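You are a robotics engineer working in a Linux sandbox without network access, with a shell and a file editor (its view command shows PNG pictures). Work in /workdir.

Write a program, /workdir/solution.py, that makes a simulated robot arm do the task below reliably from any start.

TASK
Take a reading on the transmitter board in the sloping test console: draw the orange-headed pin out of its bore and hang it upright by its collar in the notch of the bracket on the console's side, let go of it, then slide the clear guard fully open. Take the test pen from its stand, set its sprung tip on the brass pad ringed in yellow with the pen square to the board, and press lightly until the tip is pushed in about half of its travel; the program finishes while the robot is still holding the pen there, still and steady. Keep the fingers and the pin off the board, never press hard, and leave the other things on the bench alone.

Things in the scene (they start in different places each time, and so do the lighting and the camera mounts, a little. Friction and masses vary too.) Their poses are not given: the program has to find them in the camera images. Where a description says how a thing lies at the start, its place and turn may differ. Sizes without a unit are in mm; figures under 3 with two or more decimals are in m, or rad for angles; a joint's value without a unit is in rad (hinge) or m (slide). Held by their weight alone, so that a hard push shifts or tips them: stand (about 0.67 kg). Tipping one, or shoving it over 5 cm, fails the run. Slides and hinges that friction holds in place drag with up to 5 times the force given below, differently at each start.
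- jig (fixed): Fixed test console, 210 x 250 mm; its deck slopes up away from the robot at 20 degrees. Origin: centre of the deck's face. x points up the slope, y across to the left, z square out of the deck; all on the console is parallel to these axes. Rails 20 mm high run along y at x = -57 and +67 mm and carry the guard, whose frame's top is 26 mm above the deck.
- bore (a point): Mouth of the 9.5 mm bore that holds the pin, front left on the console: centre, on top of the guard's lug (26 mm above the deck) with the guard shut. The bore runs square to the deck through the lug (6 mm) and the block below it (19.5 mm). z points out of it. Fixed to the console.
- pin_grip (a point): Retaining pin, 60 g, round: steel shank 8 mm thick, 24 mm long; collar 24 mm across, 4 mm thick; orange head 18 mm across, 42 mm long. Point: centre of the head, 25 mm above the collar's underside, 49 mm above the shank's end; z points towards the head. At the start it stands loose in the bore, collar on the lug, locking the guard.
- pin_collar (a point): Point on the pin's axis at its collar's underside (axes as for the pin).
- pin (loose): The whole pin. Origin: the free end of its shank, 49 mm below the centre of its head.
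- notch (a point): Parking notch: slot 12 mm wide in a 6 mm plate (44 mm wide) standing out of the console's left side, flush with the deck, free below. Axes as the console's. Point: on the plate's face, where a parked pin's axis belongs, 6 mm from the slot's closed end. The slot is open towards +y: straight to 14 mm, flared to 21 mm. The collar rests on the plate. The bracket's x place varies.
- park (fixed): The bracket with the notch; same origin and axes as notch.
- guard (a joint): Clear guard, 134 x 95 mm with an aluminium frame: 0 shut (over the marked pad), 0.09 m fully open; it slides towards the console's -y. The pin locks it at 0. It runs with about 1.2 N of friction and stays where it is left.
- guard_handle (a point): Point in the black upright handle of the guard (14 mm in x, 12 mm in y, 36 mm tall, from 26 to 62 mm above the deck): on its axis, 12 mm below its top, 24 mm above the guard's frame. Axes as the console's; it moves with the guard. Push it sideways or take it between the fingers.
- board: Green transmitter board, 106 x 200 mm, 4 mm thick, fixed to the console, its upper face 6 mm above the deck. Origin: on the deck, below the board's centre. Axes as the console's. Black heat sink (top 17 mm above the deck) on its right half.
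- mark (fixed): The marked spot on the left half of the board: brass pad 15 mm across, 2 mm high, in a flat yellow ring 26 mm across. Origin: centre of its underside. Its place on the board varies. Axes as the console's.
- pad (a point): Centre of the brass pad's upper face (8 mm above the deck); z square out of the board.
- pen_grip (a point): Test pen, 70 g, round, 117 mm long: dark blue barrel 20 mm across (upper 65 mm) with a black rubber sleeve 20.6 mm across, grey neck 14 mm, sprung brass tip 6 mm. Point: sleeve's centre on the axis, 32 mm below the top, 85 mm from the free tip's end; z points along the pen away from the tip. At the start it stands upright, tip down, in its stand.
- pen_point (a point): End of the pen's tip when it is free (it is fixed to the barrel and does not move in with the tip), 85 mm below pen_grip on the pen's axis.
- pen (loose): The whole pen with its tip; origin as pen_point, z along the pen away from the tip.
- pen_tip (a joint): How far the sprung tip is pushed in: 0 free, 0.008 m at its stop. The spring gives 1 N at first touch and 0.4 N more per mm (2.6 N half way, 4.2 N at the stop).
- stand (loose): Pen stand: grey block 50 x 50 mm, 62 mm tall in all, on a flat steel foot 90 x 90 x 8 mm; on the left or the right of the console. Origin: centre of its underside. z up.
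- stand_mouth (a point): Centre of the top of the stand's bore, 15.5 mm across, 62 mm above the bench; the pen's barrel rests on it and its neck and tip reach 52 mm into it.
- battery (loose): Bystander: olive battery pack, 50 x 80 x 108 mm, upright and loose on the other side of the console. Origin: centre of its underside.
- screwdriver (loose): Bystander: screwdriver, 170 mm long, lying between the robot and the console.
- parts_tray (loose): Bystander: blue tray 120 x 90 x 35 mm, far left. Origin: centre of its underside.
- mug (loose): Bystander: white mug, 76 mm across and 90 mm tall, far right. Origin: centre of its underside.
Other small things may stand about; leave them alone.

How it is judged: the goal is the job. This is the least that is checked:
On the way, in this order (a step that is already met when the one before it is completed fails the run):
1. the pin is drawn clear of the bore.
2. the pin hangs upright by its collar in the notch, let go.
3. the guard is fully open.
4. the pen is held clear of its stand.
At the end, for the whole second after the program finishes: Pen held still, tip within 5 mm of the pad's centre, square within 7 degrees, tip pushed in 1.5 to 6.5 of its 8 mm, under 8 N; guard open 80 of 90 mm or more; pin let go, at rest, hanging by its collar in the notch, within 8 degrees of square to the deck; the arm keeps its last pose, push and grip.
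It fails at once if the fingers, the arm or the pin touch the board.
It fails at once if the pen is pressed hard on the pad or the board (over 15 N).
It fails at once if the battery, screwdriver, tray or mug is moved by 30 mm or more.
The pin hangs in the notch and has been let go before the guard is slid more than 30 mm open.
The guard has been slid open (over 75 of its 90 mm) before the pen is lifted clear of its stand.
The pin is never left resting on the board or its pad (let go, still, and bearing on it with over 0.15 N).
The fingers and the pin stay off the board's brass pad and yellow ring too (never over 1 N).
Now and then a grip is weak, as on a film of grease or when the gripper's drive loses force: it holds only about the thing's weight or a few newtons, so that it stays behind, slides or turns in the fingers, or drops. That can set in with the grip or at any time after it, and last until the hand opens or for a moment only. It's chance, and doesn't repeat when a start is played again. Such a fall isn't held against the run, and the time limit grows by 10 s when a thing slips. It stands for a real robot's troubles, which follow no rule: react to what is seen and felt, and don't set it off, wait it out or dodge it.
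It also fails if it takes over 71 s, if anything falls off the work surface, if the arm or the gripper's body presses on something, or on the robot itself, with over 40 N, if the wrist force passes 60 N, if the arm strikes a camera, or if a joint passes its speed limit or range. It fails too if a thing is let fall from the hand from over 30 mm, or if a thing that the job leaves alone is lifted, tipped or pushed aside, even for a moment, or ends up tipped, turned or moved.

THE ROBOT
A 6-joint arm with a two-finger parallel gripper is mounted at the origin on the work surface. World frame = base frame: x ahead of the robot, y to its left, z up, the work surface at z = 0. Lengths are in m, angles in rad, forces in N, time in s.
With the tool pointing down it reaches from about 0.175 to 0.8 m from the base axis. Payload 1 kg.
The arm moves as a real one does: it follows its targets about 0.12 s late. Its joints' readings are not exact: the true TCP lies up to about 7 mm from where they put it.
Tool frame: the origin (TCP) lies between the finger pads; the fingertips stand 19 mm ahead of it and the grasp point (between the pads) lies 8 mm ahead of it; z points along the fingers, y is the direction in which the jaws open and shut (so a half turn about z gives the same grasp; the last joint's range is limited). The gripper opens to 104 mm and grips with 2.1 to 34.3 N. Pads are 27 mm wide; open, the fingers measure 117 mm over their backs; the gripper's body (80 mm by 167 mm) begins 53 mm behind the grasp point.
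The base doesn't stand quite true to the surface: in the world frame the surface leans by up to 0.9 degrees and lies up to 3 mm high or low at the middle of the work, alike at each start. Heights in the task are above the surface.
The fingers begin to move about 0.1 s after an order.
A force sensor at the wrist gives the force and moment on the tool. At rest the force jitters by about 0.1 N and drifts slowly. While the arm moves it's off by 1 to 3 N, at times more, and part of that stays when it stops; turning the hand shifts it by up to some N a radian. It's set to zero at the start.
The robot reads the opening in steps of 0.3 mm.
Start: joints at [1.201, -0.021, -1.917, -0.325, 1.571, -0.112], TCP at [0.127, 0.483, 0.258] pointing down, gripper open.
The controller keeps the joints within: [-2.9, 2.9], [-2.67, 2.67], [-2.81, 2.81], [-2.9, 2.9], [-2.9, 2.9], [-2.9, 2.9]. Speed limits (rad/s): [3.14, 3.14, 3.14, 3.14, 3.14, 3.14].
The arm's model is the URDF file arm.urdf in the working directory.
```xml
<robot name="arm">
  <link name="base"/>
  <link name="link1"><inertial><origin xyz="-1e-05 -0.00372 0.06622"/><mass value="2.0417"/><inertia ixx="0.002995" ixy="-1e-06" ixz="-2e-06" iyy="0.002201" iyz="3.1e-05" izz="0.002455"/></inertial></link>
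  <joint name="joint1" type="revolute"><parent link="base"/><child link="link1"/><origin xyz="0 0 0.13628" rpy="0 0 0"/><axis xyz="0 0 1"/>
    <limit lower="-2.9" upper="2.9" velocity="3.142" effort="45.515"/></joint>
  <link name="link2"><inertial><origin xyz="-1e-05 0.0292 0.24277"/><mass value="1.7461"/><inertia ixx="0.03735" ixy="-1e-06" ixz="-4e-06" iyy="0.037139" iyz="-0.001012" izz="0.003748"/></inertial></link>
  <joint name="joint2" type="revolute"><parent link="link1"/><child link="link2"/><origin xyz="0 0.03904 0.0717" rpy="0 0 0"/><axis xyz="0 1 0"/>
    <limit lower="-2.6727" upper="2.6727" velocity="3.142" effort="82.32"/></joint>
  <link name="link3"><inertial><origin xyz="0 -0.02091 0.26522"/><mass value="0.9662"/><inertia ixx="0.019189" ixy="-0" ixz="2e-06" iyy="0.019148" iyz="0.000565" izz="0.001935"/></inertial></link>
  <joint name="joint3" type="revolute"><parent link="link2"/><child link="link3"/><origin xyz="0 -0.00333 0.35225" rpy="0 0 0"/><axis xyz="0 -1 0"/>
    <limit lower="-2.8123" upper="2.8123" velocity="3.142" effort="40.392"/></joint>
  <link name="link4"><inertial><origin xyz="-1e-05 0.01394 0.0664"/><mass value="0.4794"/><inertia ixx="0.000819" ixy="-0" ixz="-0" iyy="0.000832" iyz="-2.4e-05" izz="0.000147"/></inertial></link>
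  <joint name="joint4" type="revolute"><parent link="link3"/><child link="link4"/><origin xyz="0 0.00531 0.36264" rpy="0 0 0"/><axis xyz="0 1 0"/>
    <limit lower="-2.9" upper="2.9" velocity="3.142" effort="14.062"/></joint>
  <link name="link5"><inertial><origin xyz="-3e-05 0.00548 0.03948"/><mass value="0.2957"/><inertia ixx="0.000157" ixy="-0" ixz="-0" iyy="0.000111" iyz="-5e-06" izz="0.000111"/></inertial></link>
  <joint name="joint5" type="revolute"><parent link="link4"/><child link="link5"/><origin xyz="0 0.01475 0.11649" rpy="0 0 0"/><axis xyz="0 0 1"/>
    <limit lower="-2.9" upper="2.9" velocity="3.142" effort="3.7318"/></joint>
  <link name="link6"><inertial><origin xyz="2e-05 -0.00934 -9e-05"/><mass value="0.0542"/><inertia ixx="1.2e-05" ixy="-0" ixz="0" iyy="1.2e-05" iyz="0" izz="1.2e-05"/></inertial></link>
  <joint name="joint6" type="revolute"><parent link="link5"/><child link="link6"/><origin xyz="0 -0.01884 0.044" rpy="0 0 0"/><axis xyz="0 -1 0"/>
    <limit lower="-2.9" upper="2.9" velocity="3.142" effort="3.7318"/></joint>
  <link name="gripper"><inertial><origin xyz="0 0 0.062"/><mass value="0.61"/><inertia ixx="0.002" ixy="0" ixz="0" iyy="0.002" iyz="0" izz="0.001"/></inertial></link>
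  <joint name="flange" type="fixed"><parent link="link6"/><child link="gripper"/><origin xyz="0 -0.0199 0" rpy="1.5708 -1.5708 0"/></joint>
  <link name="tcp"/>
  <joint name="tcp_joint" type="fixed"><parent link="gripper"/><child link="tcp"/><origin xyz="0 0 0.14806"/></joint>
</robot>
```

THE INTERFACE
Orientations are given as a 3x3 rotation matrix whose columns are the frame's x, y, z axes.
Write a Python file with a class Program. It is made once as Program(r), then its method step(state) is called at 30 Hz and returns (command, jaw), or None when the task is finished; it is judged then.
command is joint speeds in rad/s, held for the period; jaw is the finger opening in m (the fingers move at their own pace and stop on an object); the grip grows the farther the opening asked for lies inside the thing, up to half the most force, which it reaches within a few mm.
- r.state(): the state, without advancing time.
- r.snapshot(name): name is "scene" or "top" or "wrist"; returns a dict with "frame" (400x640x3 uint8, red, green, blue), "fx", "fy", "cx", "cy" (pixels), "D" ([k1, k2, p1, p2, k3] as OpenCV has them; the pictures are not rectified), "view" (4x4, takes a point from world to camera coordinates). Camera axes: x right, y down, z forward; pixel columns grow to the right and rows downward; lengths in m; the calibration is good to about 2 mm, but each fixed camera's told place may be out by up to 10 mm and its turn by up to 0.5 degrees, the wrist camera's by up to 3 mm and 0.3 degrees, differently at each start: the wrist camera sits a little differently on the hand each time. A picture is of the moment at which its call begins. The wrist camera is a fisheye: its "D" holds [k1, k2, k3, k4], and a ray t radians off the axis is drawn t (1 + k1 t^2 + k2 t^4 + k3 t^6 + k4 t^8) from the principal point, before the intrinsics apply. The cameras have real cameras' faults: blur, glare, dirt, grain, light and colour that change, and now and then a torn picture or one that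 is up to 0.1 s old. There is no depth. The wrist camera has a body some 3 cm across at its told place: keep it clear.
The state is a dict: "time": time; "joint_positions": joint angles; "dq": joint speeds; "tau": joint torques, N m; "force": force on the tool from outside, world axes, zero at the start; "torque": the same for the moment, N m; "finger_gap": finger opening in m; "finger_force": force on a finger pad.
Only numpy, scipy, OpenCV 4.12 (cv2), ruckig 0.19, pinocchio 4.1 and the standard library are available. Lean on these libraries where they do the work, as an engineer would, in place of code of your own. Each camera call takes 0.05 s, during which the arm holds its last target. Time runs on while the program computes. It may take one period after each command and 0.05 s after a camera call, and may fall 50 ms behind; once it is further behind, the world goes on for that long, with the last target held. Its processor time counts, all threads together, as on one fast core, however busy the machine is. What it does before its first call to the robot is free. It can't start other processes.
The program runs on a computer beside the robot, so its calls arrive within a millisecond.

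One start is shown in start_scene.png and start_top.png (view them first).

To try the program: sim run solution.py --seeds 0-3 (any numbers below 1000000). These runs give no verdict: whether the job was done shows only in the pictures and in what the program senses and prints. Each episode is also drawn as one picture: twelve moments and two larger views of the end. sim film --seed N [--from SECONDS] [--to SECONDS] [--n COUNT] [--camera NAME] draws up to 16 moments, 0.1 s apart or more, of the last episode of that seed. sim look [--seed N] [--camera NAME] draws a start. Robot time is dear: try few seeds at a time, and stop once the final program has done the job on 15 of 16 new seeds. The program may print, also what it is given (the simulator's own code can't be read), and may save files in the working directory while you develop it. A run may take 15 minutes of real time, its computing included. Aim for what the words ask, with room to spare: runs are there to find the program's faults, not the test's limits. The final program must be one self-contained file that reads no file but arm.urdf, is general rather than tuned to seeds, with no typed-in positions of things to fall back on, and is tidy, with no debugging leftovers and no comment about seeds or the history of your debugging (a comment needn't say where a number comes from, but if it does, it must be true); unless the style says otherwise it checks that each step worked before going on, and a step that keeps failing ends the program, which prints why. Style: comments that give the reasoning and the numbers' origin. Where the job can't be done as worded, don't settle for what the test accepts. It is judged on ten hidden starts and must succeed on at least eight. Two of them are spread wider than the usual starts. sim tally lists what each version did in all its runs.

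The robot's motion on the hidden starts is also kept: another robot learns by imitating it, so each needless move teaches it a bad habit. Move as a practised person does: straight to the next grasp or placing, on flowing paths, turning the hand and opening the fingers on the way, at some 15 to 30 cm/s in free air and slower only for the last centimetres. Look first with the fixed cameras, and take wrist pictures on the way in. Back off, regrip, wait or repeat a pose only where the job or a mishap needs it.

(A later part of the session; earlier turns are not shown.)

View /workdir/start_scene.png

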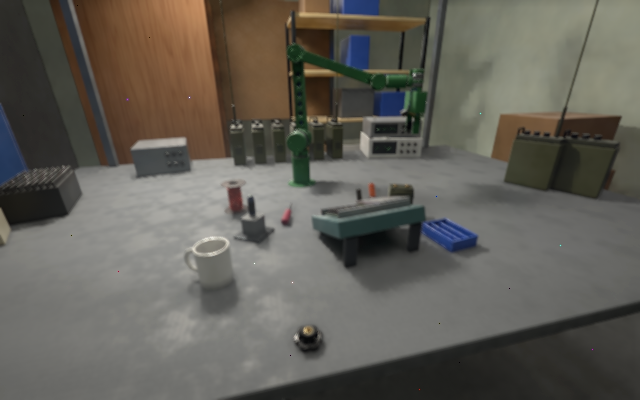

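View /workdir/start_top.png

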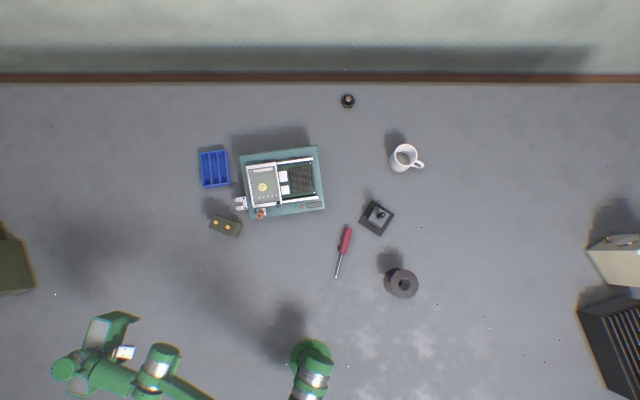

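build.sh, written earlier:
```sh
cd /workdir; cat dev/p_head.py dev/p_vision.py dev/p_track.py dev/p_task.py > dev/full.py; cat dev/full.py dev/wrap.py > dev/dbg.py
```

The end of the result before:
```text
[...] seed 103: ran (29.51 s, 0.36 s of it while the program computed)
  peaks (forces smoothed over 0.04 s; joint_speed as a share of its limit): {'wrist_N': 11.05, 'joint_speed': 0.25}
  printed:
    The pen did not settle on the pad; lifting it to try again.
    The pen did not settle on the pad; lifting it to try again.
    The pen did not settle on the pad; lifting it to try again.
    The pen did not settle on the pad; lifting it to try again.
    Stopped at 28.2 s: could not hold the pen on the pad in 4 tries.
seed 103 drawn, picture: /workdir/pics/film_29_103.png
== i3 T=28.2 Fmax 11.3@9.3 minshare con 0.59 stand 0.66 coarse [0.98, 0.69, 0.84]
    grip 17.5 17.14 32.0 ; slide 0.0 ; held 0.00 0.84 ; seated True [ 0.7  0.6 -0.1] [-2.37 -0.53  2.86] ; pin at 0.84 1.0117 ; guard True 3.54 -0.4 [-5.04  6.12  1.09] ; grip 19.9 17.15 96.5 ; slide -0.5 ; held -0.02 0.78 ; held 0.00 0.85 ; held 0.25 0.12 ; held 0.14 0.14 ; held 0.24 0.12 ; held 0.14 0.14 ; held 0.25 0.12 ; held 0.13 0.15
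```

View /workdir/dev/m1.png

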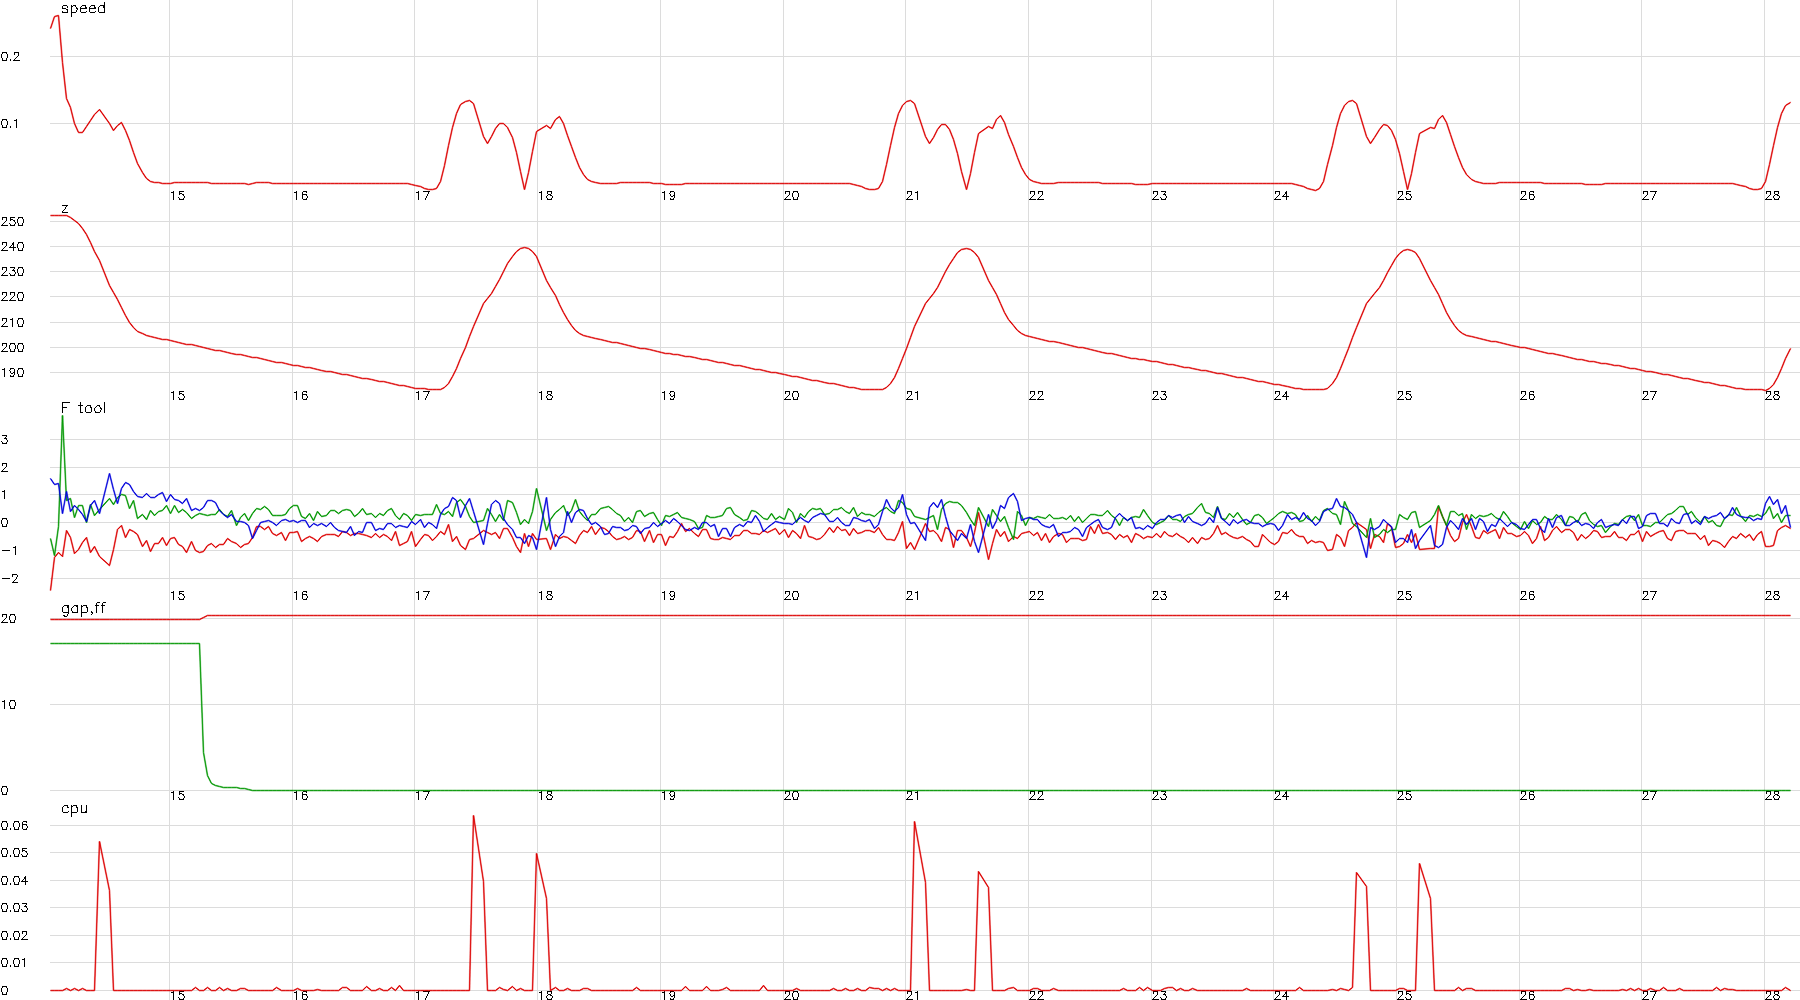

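```bash
cd /workdir; sh dev/build.sh; cp dev/final.py solution.py; grep -n 'note\|margin\b' solution.py; awk 'length>100' solution.py; sim run solution.py --seeds 2000-2007
```

```text
584:        margin = 0.03 if abs(self.slide(picture)) > 2 * MM else 0.15
585:        if score < max(unmoved + margin, 0.5):
seed 2000: ran (17.48 s, 0.4 s of it while the program computed)
  peaks (forces smoothed over 0.04 s; joint_speed as a share of its limit): {'wrist_N': 7.71, 'joint_speed': 0.23}
  printed:
    Holding the pen on the pad with 2.4 N, 0.5 mm off its centre by the joint readings.
seed 2001: ran (17.32 s, 0.38 s of it while the program computed)
  peaks (forces smoothed over 0.04 s; joint_speed as a share of its limit): {'wrist_N': 10.15, 'joint_speed': 0.28}
  printed:
    Holding the pen on the pad with 2.4 N, 0.5 mm off its centre by the joint readings.
seed 2002: ran (18.22 s, 0.4 s of it while the program computed)
  peaks (forces smoothed over 0.04 s; joint_speed as a share of its limit): {'wrist_N': 7.68, 'joint_speed': 0.21}
  printed:
    Holding the pen on the pad with 2.4 N, 0.5 mm off its centre by the joint readings.
seed 2003: ran (17.48 s, 0.4 s of it while the program computed)
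  peaks (forces smoothed over 0.04 s; joint_speed as a share of its limit): {'wrist_N': 15.7, 'joint_speed': 0.27}
  printed:
    Holding the pen on the pad with 2.4 N, 0.5 mm off its centre by the joint readings.
seed 2004: ran (18.37 s, 0.36 s of it while the program computed)
  peaks (forces smoothed over 0.04 s; joint_speed as a share of its limit): {'wrist_N': 16.21, 'joint_speed': 0.26}
  printed:
    Holding the pen on the pad with 2.5 N, 0.3 mm off its centre by the joint readings.
seed 2005: ran (17.73 s, 0.38 s of it while the program computed)
  peaks (forces smoothed over 0.04 s; joint_speed as a share of its limit): {'wrist_N': 13.84, 'joint_speed': 0.24}
  printed:
    Holding the pen on the pad with 2.5 N, 0.5 mm off its centre by the joint readings.
seed 2006: ran (18.47 s, 0.36 s of it while the program computed)
  peaks (forces smoothed over 0.04 s; joint_speed as a share of its limit): {'wrist_N': 7.23, 'joint_speed': 0.22}
  printed:
    Holding the pen on the pad with 2.4 N, 0.6 mm off its centre by the joint readings.
seed 2007: ran (18.94 s, 0.42 s of it while the program computed)
  peaks (forces smoothed over 0.04 s; joint_speed as a share of its limit): {'wrist_N': 12.11, 'joint_speed': 0.31}
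  printed:
    Weak grip on the pin; gripping again.
    Holding the pen on the pad with 2.8 N, 0.1 mm off its centre by the joint readings.
seed 2000 drawn, picture: /workdir/pics/film_37_2000.png
seed 2001 drawn, picture: /workdir/pics/film_37_2001.png
seed 2002 drawn, picture: /workdir/pics/film_37_2002.png
seed 2003 drawn, picture: /workdir/pics/film_37_2003.png
seed 2004 drawn, picture: /workdir/pics/film_37_2004.png
seed 2005 drawn, picture: /workdir/pics/film_37_2005.png
seed 2006 drawn, picture: /workdir/pics/film_37_2006.png
seed 2007 drawn, picture: /workdir/pics/film_37_2007.png
8 run
```

```bash
cd /workdir && cmp dev/final.py solution.py; sim run solution.py --seeds 2008-2015 2>&1 | tail -80
```

```text
seed 2008: ran (18.25 s, 0.37 s of it while the program computed)
  peaks (forces smoothed over 0.04 s; joint_speed as a share of its limit): {'wrist_N': 8.81, 'joint_speed': 0.21}
  printed:
    The pen has moved in the fingers; allowing for it.
    Holding the pen on the pad with 2.4 N, 0.9 mm off its centre by the joint readings.
seed 2009: ran (17.92 s, 0.34 s of it while the program computed)
  peaks (forces smoothed over 0.04 s; joint_speed as a share of its limit): {'wrist_N': 13.56, 'joint_speed': 0.29}
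  printed:
    Holding the pen on the pad with 2.4 N, 0.3 mm off its centre by the joint readings.
seed 2010: ran (18.19 s, 0.38 s of it while the program computed)
  peaks (forces smoothed over 0.04 s; joint_speed as a share of its limit): {'wrist_N': 10.17, 'joint_speed': 0.24}
  printed:
    Holding the pen on the pad with 2.5 N, 0.5 mm off its centre by the joint readings.
seed 2011: ran (18.18 s, 0.37 s of it while the program computed)
  peaks (forces smoothed over 0.04 s; joint_speed as a share of its limit): {'wrist_N': 9.32, 'joint_speed': 0.24}
  printed:
    Holding the pen on the pad with 2.7 N, 0.5 mm off its centre by the joint readings.
seed 2012: ran (19.27 s, 0.42 s of it while the program computed)
  peaks (forces smoothed over 0.04 s; joint_speed as a share of its limit): {'wrist_N': 7.04, 'joint_speed': 0.26}
  printed:
    Weak grip on the pen; gripping again.
    Weak grip on the pen; gripping again.
    Holding the pen on the pad with 2.6 N, 0.2 mm off its centre by the joint readings.
seed 2013: ran (19.34 s, 0.39 s of it while the program computed)
  peaks (forces smoothed over 0.04 s; joint_speed as a share of its limit): {'wrist_N': 14.29, 'joint_speed': 0.27}
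  printed:
    Holding the pen on the pad with 2.8 N, 0.3 mm off its centre by the joint readings.
seed 2014: ran (18.01 s, 0.39 s of it while the program computed)
  peaks (forces smoothed over 0.04 s; joint_speed as a share of its limit): {'wrist_N': 12.66, 'joint_speed': 0.29}
  printed:
    Holding the pen on the pad with 2.5 N, 0.2 mm off its centre by the joint readings.
seed 2015: ran (19.24 s, 0.38 s of it while the program computed)
  peaks (forces smoothed over 0.04 s; joint_speed as a share of its limit): {'wrist_N': 15.51, 'joint_speed': 0.29}
  printed:
    Weak grip on the pin; gripping again.
    Holding the pen on the pad with 2.6 N, 0.3 mm off its centre by the joint readings.
seed 2008 drawn, picture: /workdir/pics/film_45_2008.png
seed 2009 drawn, picture: /workdir/pics/film_45_2009.png
seed 2010 drawn, picture: /workdir/pics/film_45_2010.png
seed 2011 drawn, picture: /workdir/pics/film_45_2011.png
seed 2012 drawn, picture: /workdir/pics/film_45_2012.png
seed 2013 drawn, picture: /workdir/pics/film_45_2013.png
seed 2014 drawn, picture: /workdir/pics/film_45_2014.png
seed 2015 drawn, picture: /workdir/pics/film_45_2015.png
8 run
```

```bash
cd /workdir && cat > dev/mont.py <<'E'
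import cv2,numpy as np
for k,(run,ss) in enumerate([(37,range(2000,2004)),(37,range(2004,2008)),(45,range(2008,2012)),(45,range(2012,2016))]):
    rows=[]
    for s in ss:
        im=cv2.imread(f'pics/film_{run}_{s}.png'); r=im[-375:].copy()
        cv2.putText(r,str(s),(10,60),0,1,(0,0,255),2); rows.append(r)
    cv2.imwrite(f'dev/end{k}.png',np.vstack(rows))
E
python dev/mont.py; sim tally | tail -30
```

View /workdir/dev/end0.png

View /workdir/dev/end1.png

View /workdir/dev/end2.png

View /workdir/dev/end3.png

```text
versions 1-7: 18 runs
version 8, dev/dbgi.py: 1 runs, on seeds 104; peak wrist force 1 N, highest fall 77 mm, largest shift of a thing to be left alone 0 mm
version 9, dev/dbgi.py: 1 runs, on seeds 105; peak wrist force 9 N, highest fall 114 mm, largest shift of a thing to be left alone 0 mm
version 10, dev/dbgi.py: 1 runs, on seeds 103; peak wrist force 12 N, highest fall 0 mm, largest shift of a thing to be left alone 0 mm
version 11, dev/dbgi.py: 1 runs, on seeds 104; peak wrist force 10 N, highest fall 0 mm, largest shift of a thing to be left alone 0 mm
version 12, dev/dbgi.py: 1 runs, on seeds 105; peak wrist force 10 N, highest fall 0 mm, largest shift of a thing to be left alone 0 mm
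version 13, dev/dbgi.py: 1 runs, on seeds 103; peak wrist force 11 N, highest fall 0 mm, largest shift of a thing to be left alone 0 mm
version 14, dev/dbgi.py: 1 runs, on seeds 103; peak wrist force 11 N, highest fall 0 mm, largest shift of a thing to be left alone 0 mm
version 15, dev/dbgi.py: 1 runs, on seeds 101; peak wrist force 13 N, highest fall 0 mm, largest shift of a thing to be left alone 0 mm
version 16, dev/dbgi.py: 1 runs, on seeds 103; peak wrist force 11 N, highest fall 206 mm, largest shift of a thing to be left alone 0 mm
version 17, dev/dbgi.py: 1 runs, on seeds 102; peak wrist force 8 N, highest fall 1 mm, largest shift of a thing to be left alone 0 mm
version 18, dev/dbgi.py: 1 runs, on seeds 103; peak wrist force 11 N, highest fall 2 mm, largest shift of a thing to be left alone 0 mm
version 19, solution.py as it stands: 16 runs, on seeds 2000-2015; peak wrist force 16 N, highest fall 0 mm, largest shift of a thing to be left alone 0 mm
```

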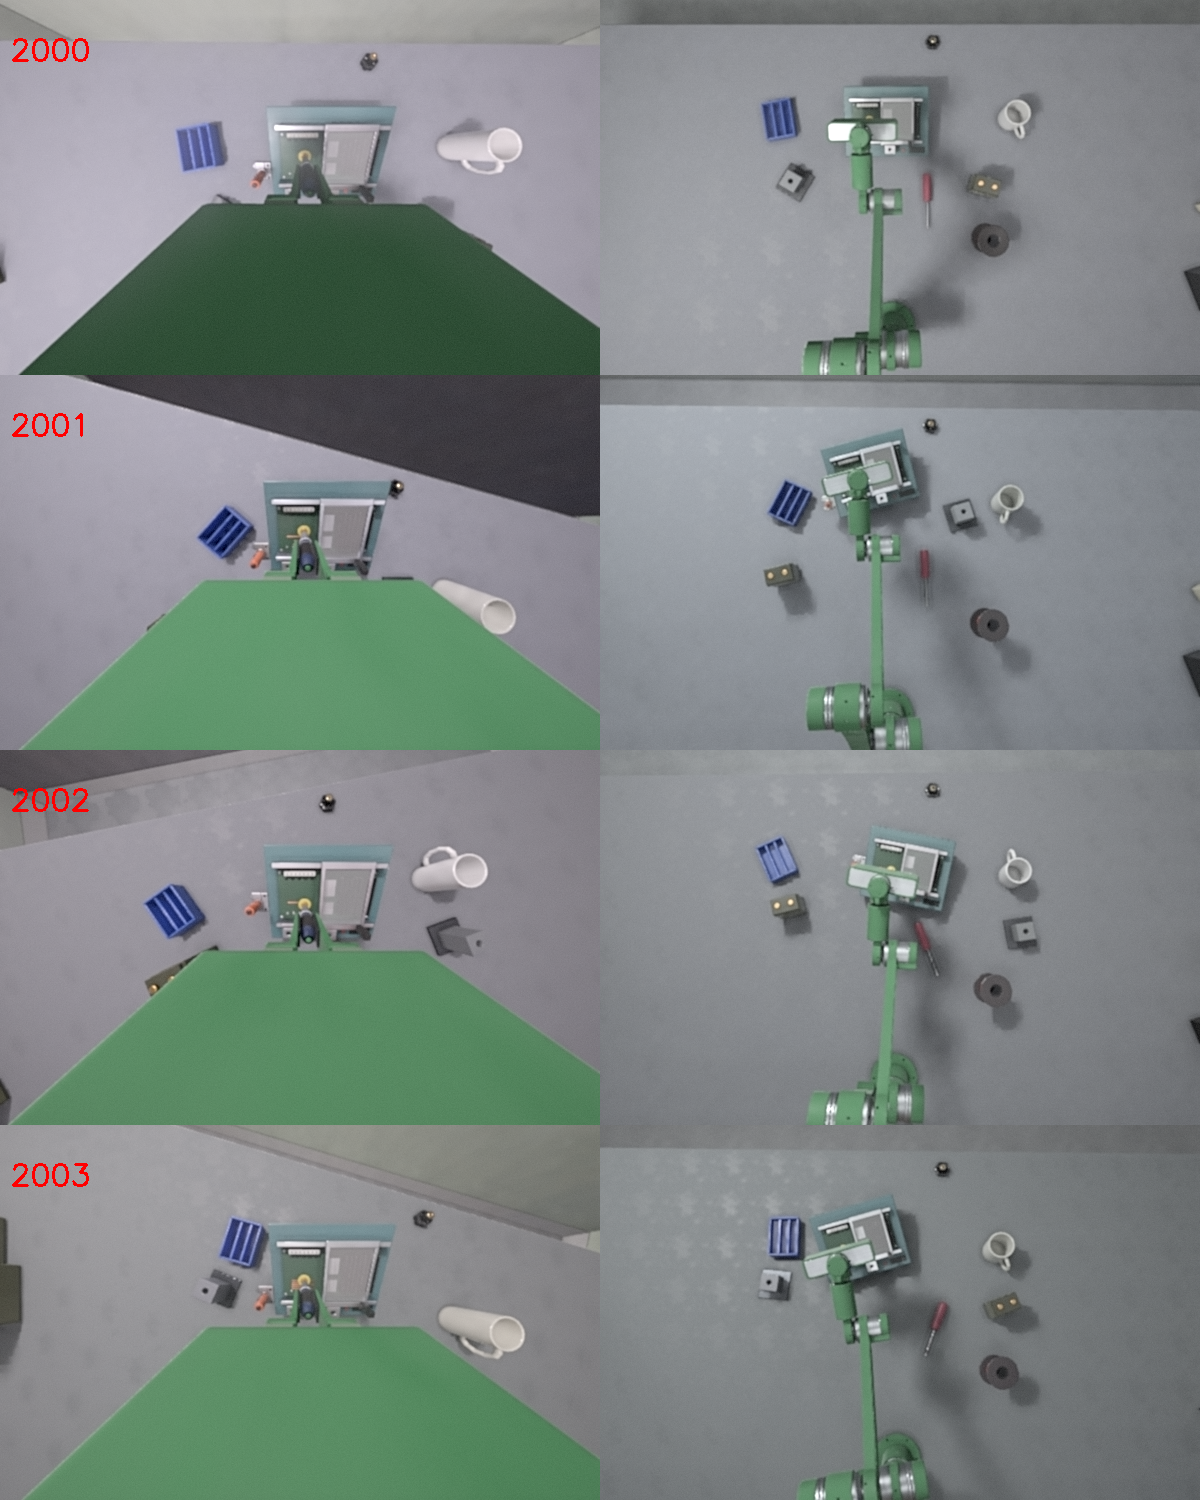

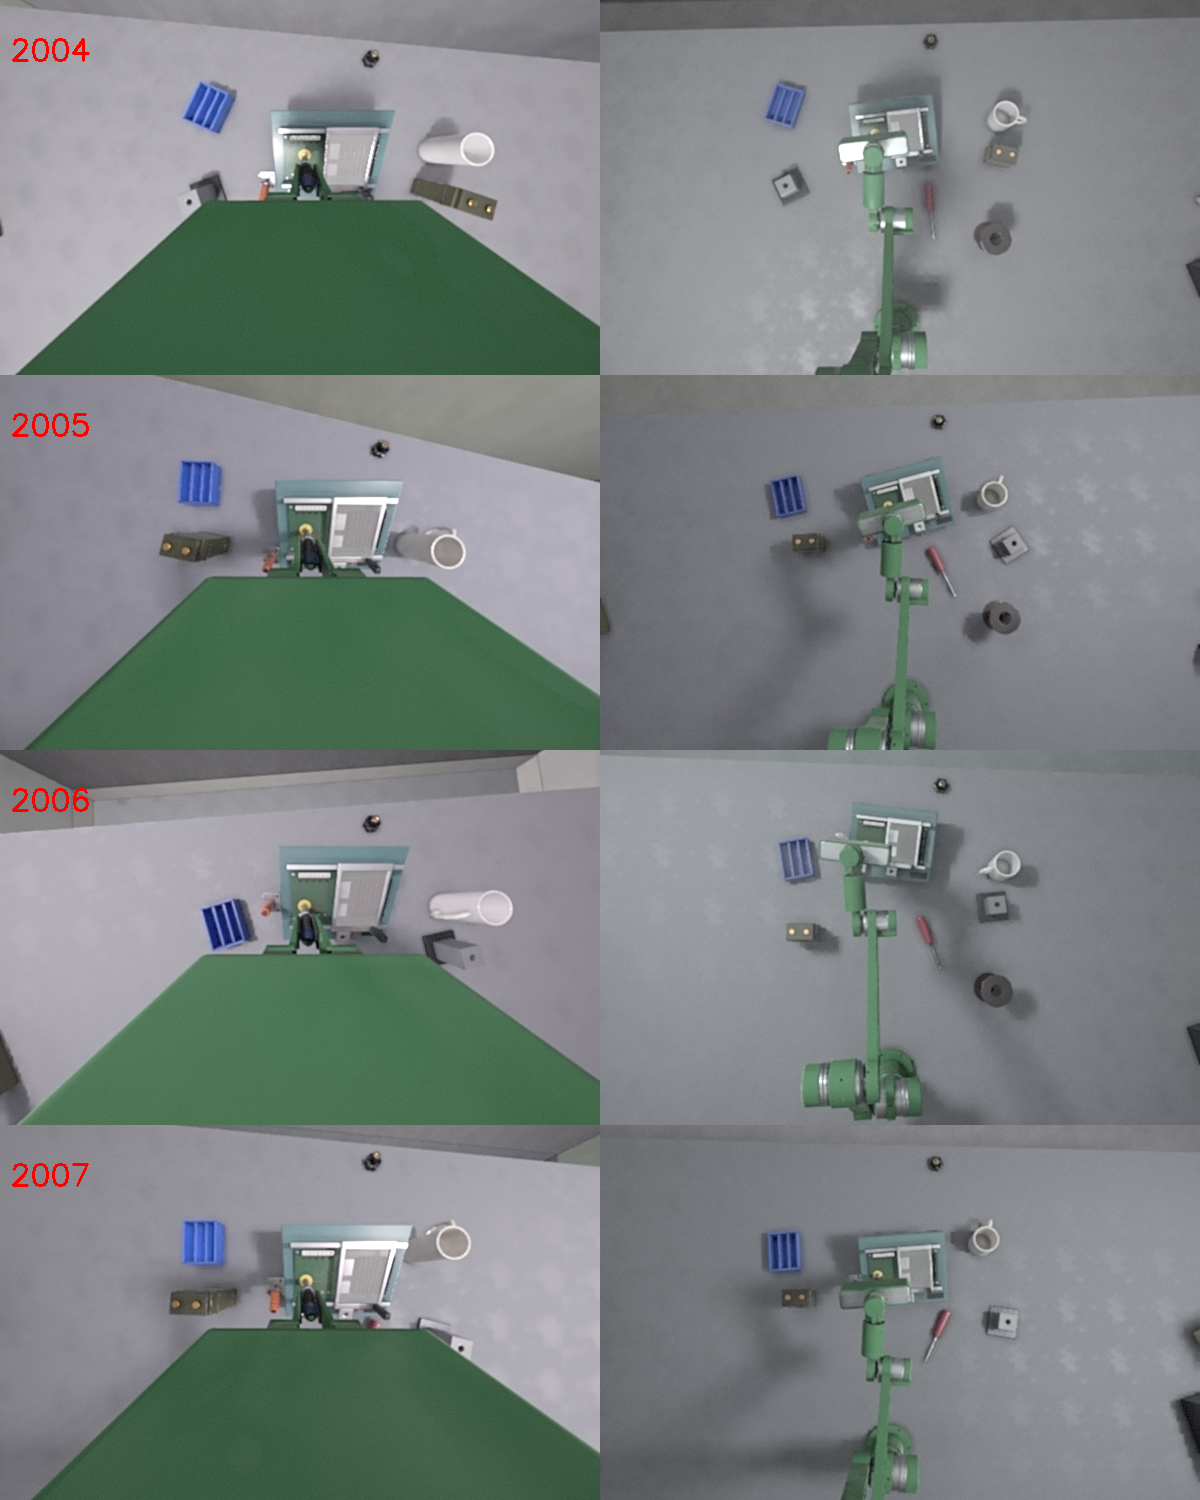

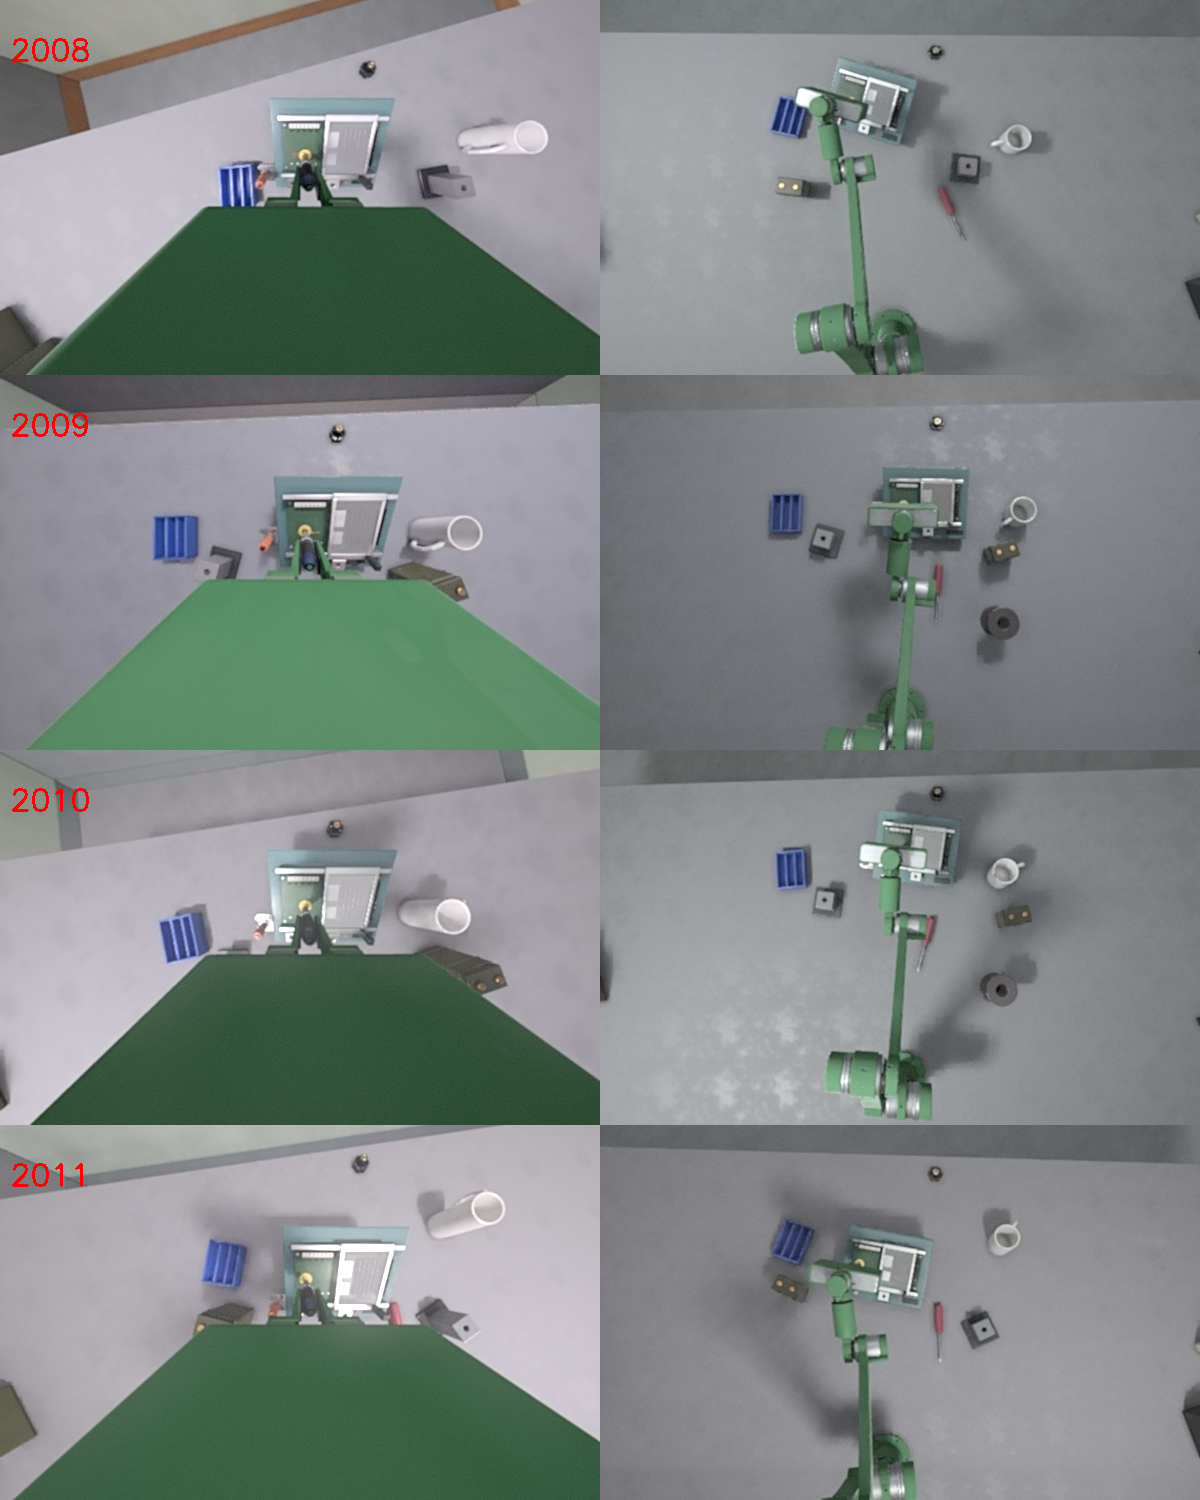

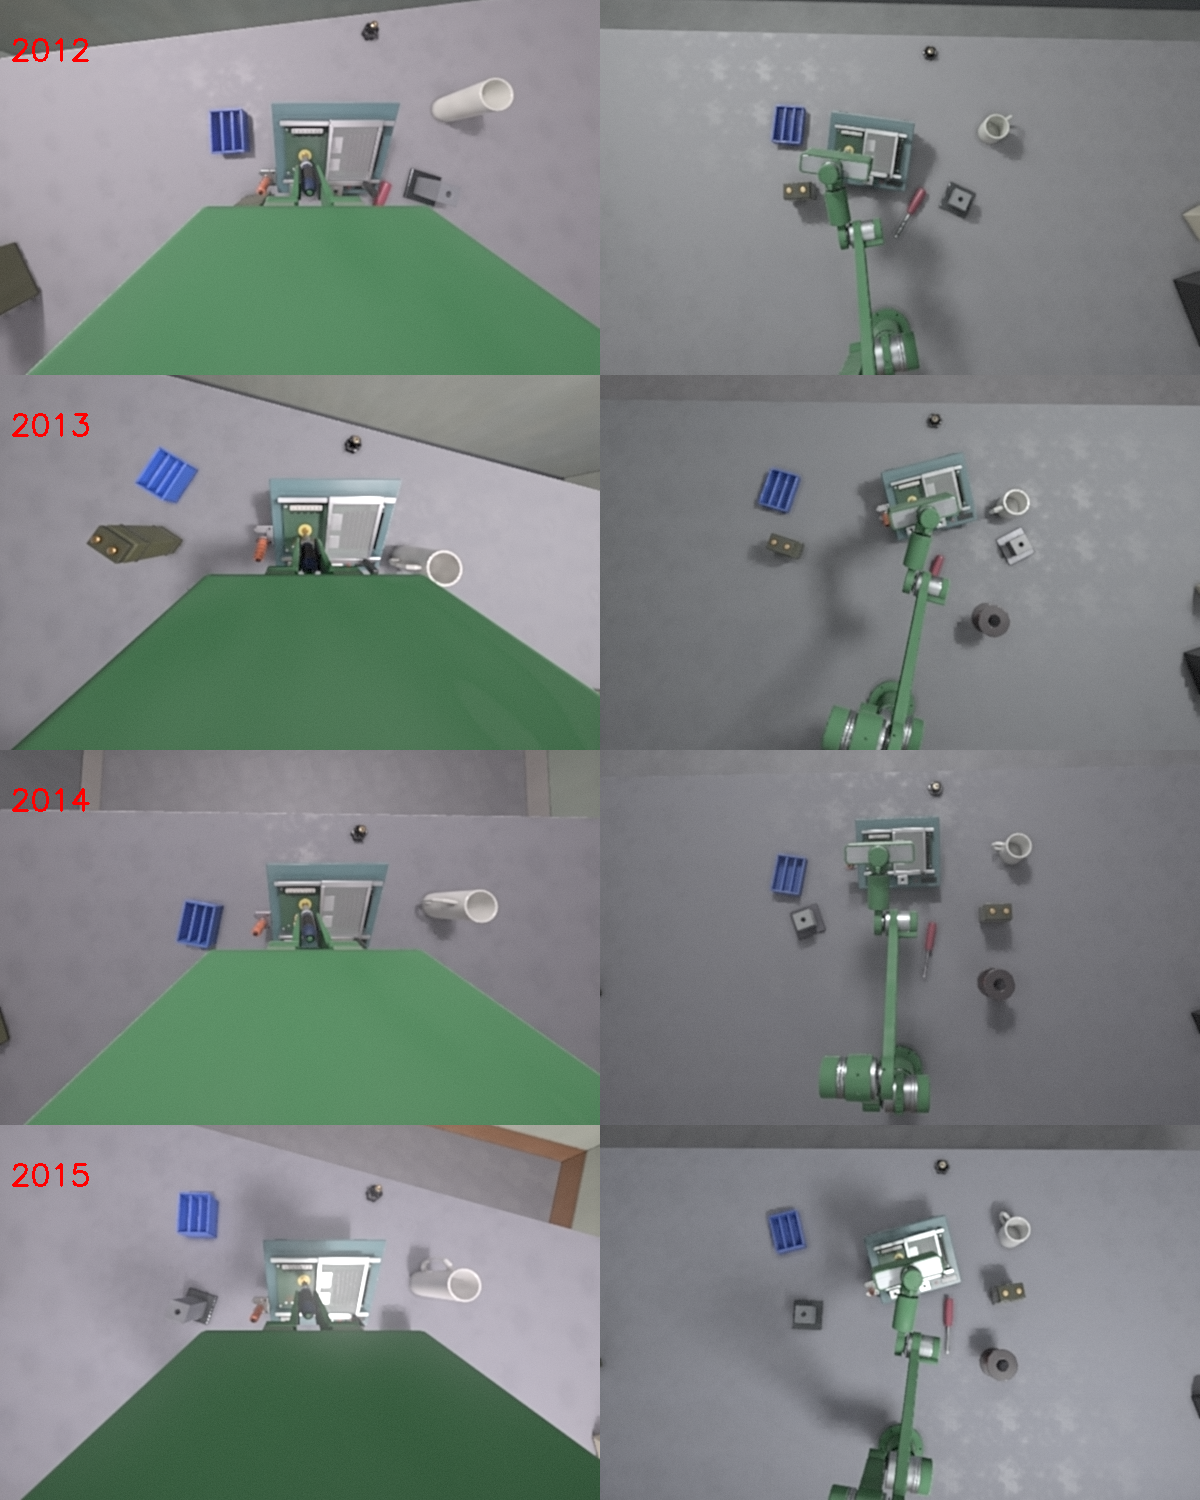

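```bash
cd /workdir && sim film --seed 2008 --from 13 --to 18.2 --n 6 --camera scene; grep -n -i -E "seed|debug|pickle|open\(|TODO" solution.py; grep -n -E "^(import|from)" solution.py; wc -l solution.py; sed -n 1,40p solution.py
```

```text
picture: /workdir/pics/part_1_2008.png
8:from collections import namedtuple
10:import cv2
11:import numpy as np
12:import pinocchio as pin
13:from numpy.linalg import inv, norm, solve
14:from ruckig import InputParameter, Ruckig, Trajectory
15:from scipy.linalg import block_diag
1161 solution.py
"""Park the pin, open the guard, and hold the test pen on the marked pad.

The top camera finds the console and the pen stand to a centimetre or so. Wrist pictures
taken on the way in refine that against the hand itself, which cancels the errors of the
joint readings, and every contact is finished by feel. The job is written as a generator
that yields once per control period.
"""
from collections import namedtuple

import cv2
import numpy as np
import pinocchio as pin
from numpy.linalg import inv, norm, solve
from ruckig import InputParameter, Ruckig, Trajectory
from scipy.linalg import block_diag

cv2.setNumThreads(1)  # all threads' time is charged, so more of them gain nothing

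# ---------------------------------------------------------------------------
# Frames
# ---------------------------------------------------------------------------
MM = 1e-3
X, Y, Z = np.eye(3)


def mm(*values):
    return np.array(values, float) * MM


def frame(origin=(0, 0, 0), rotation=np.eye(3)):
    pose = np.eye(4)
    pose[:3, :3], pose[:3, 3] = rotation, origin
    return pose


def turn(rotvec):
    return pin.exp3(np.asarray(rotvec, float))


def nudge(step):
```

View /workdir/pics/part_1_2008.png

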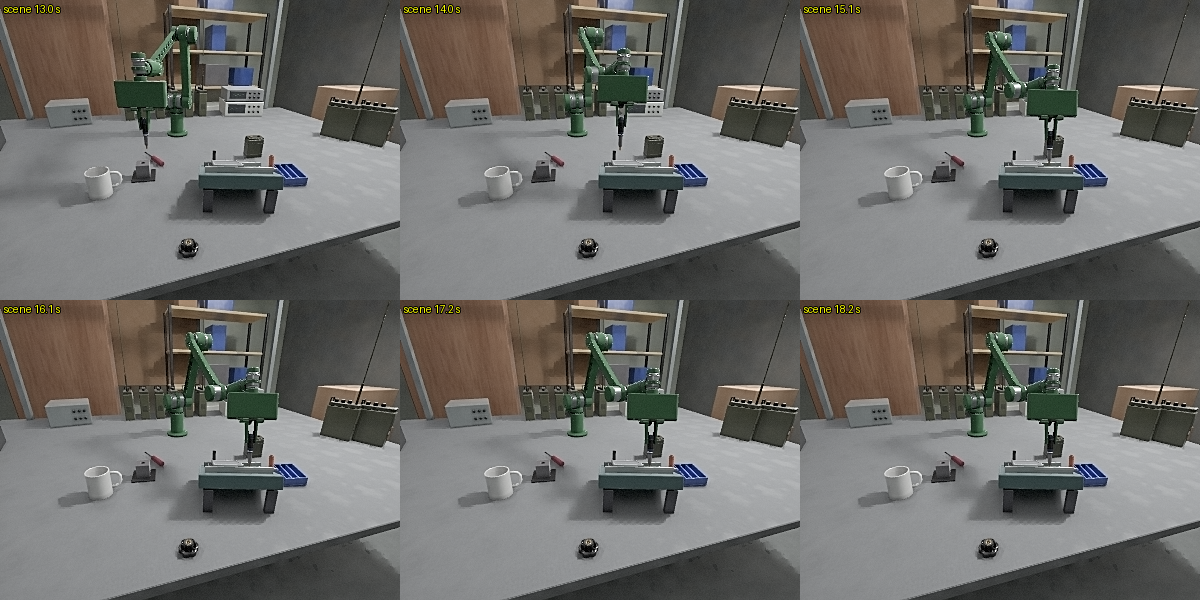

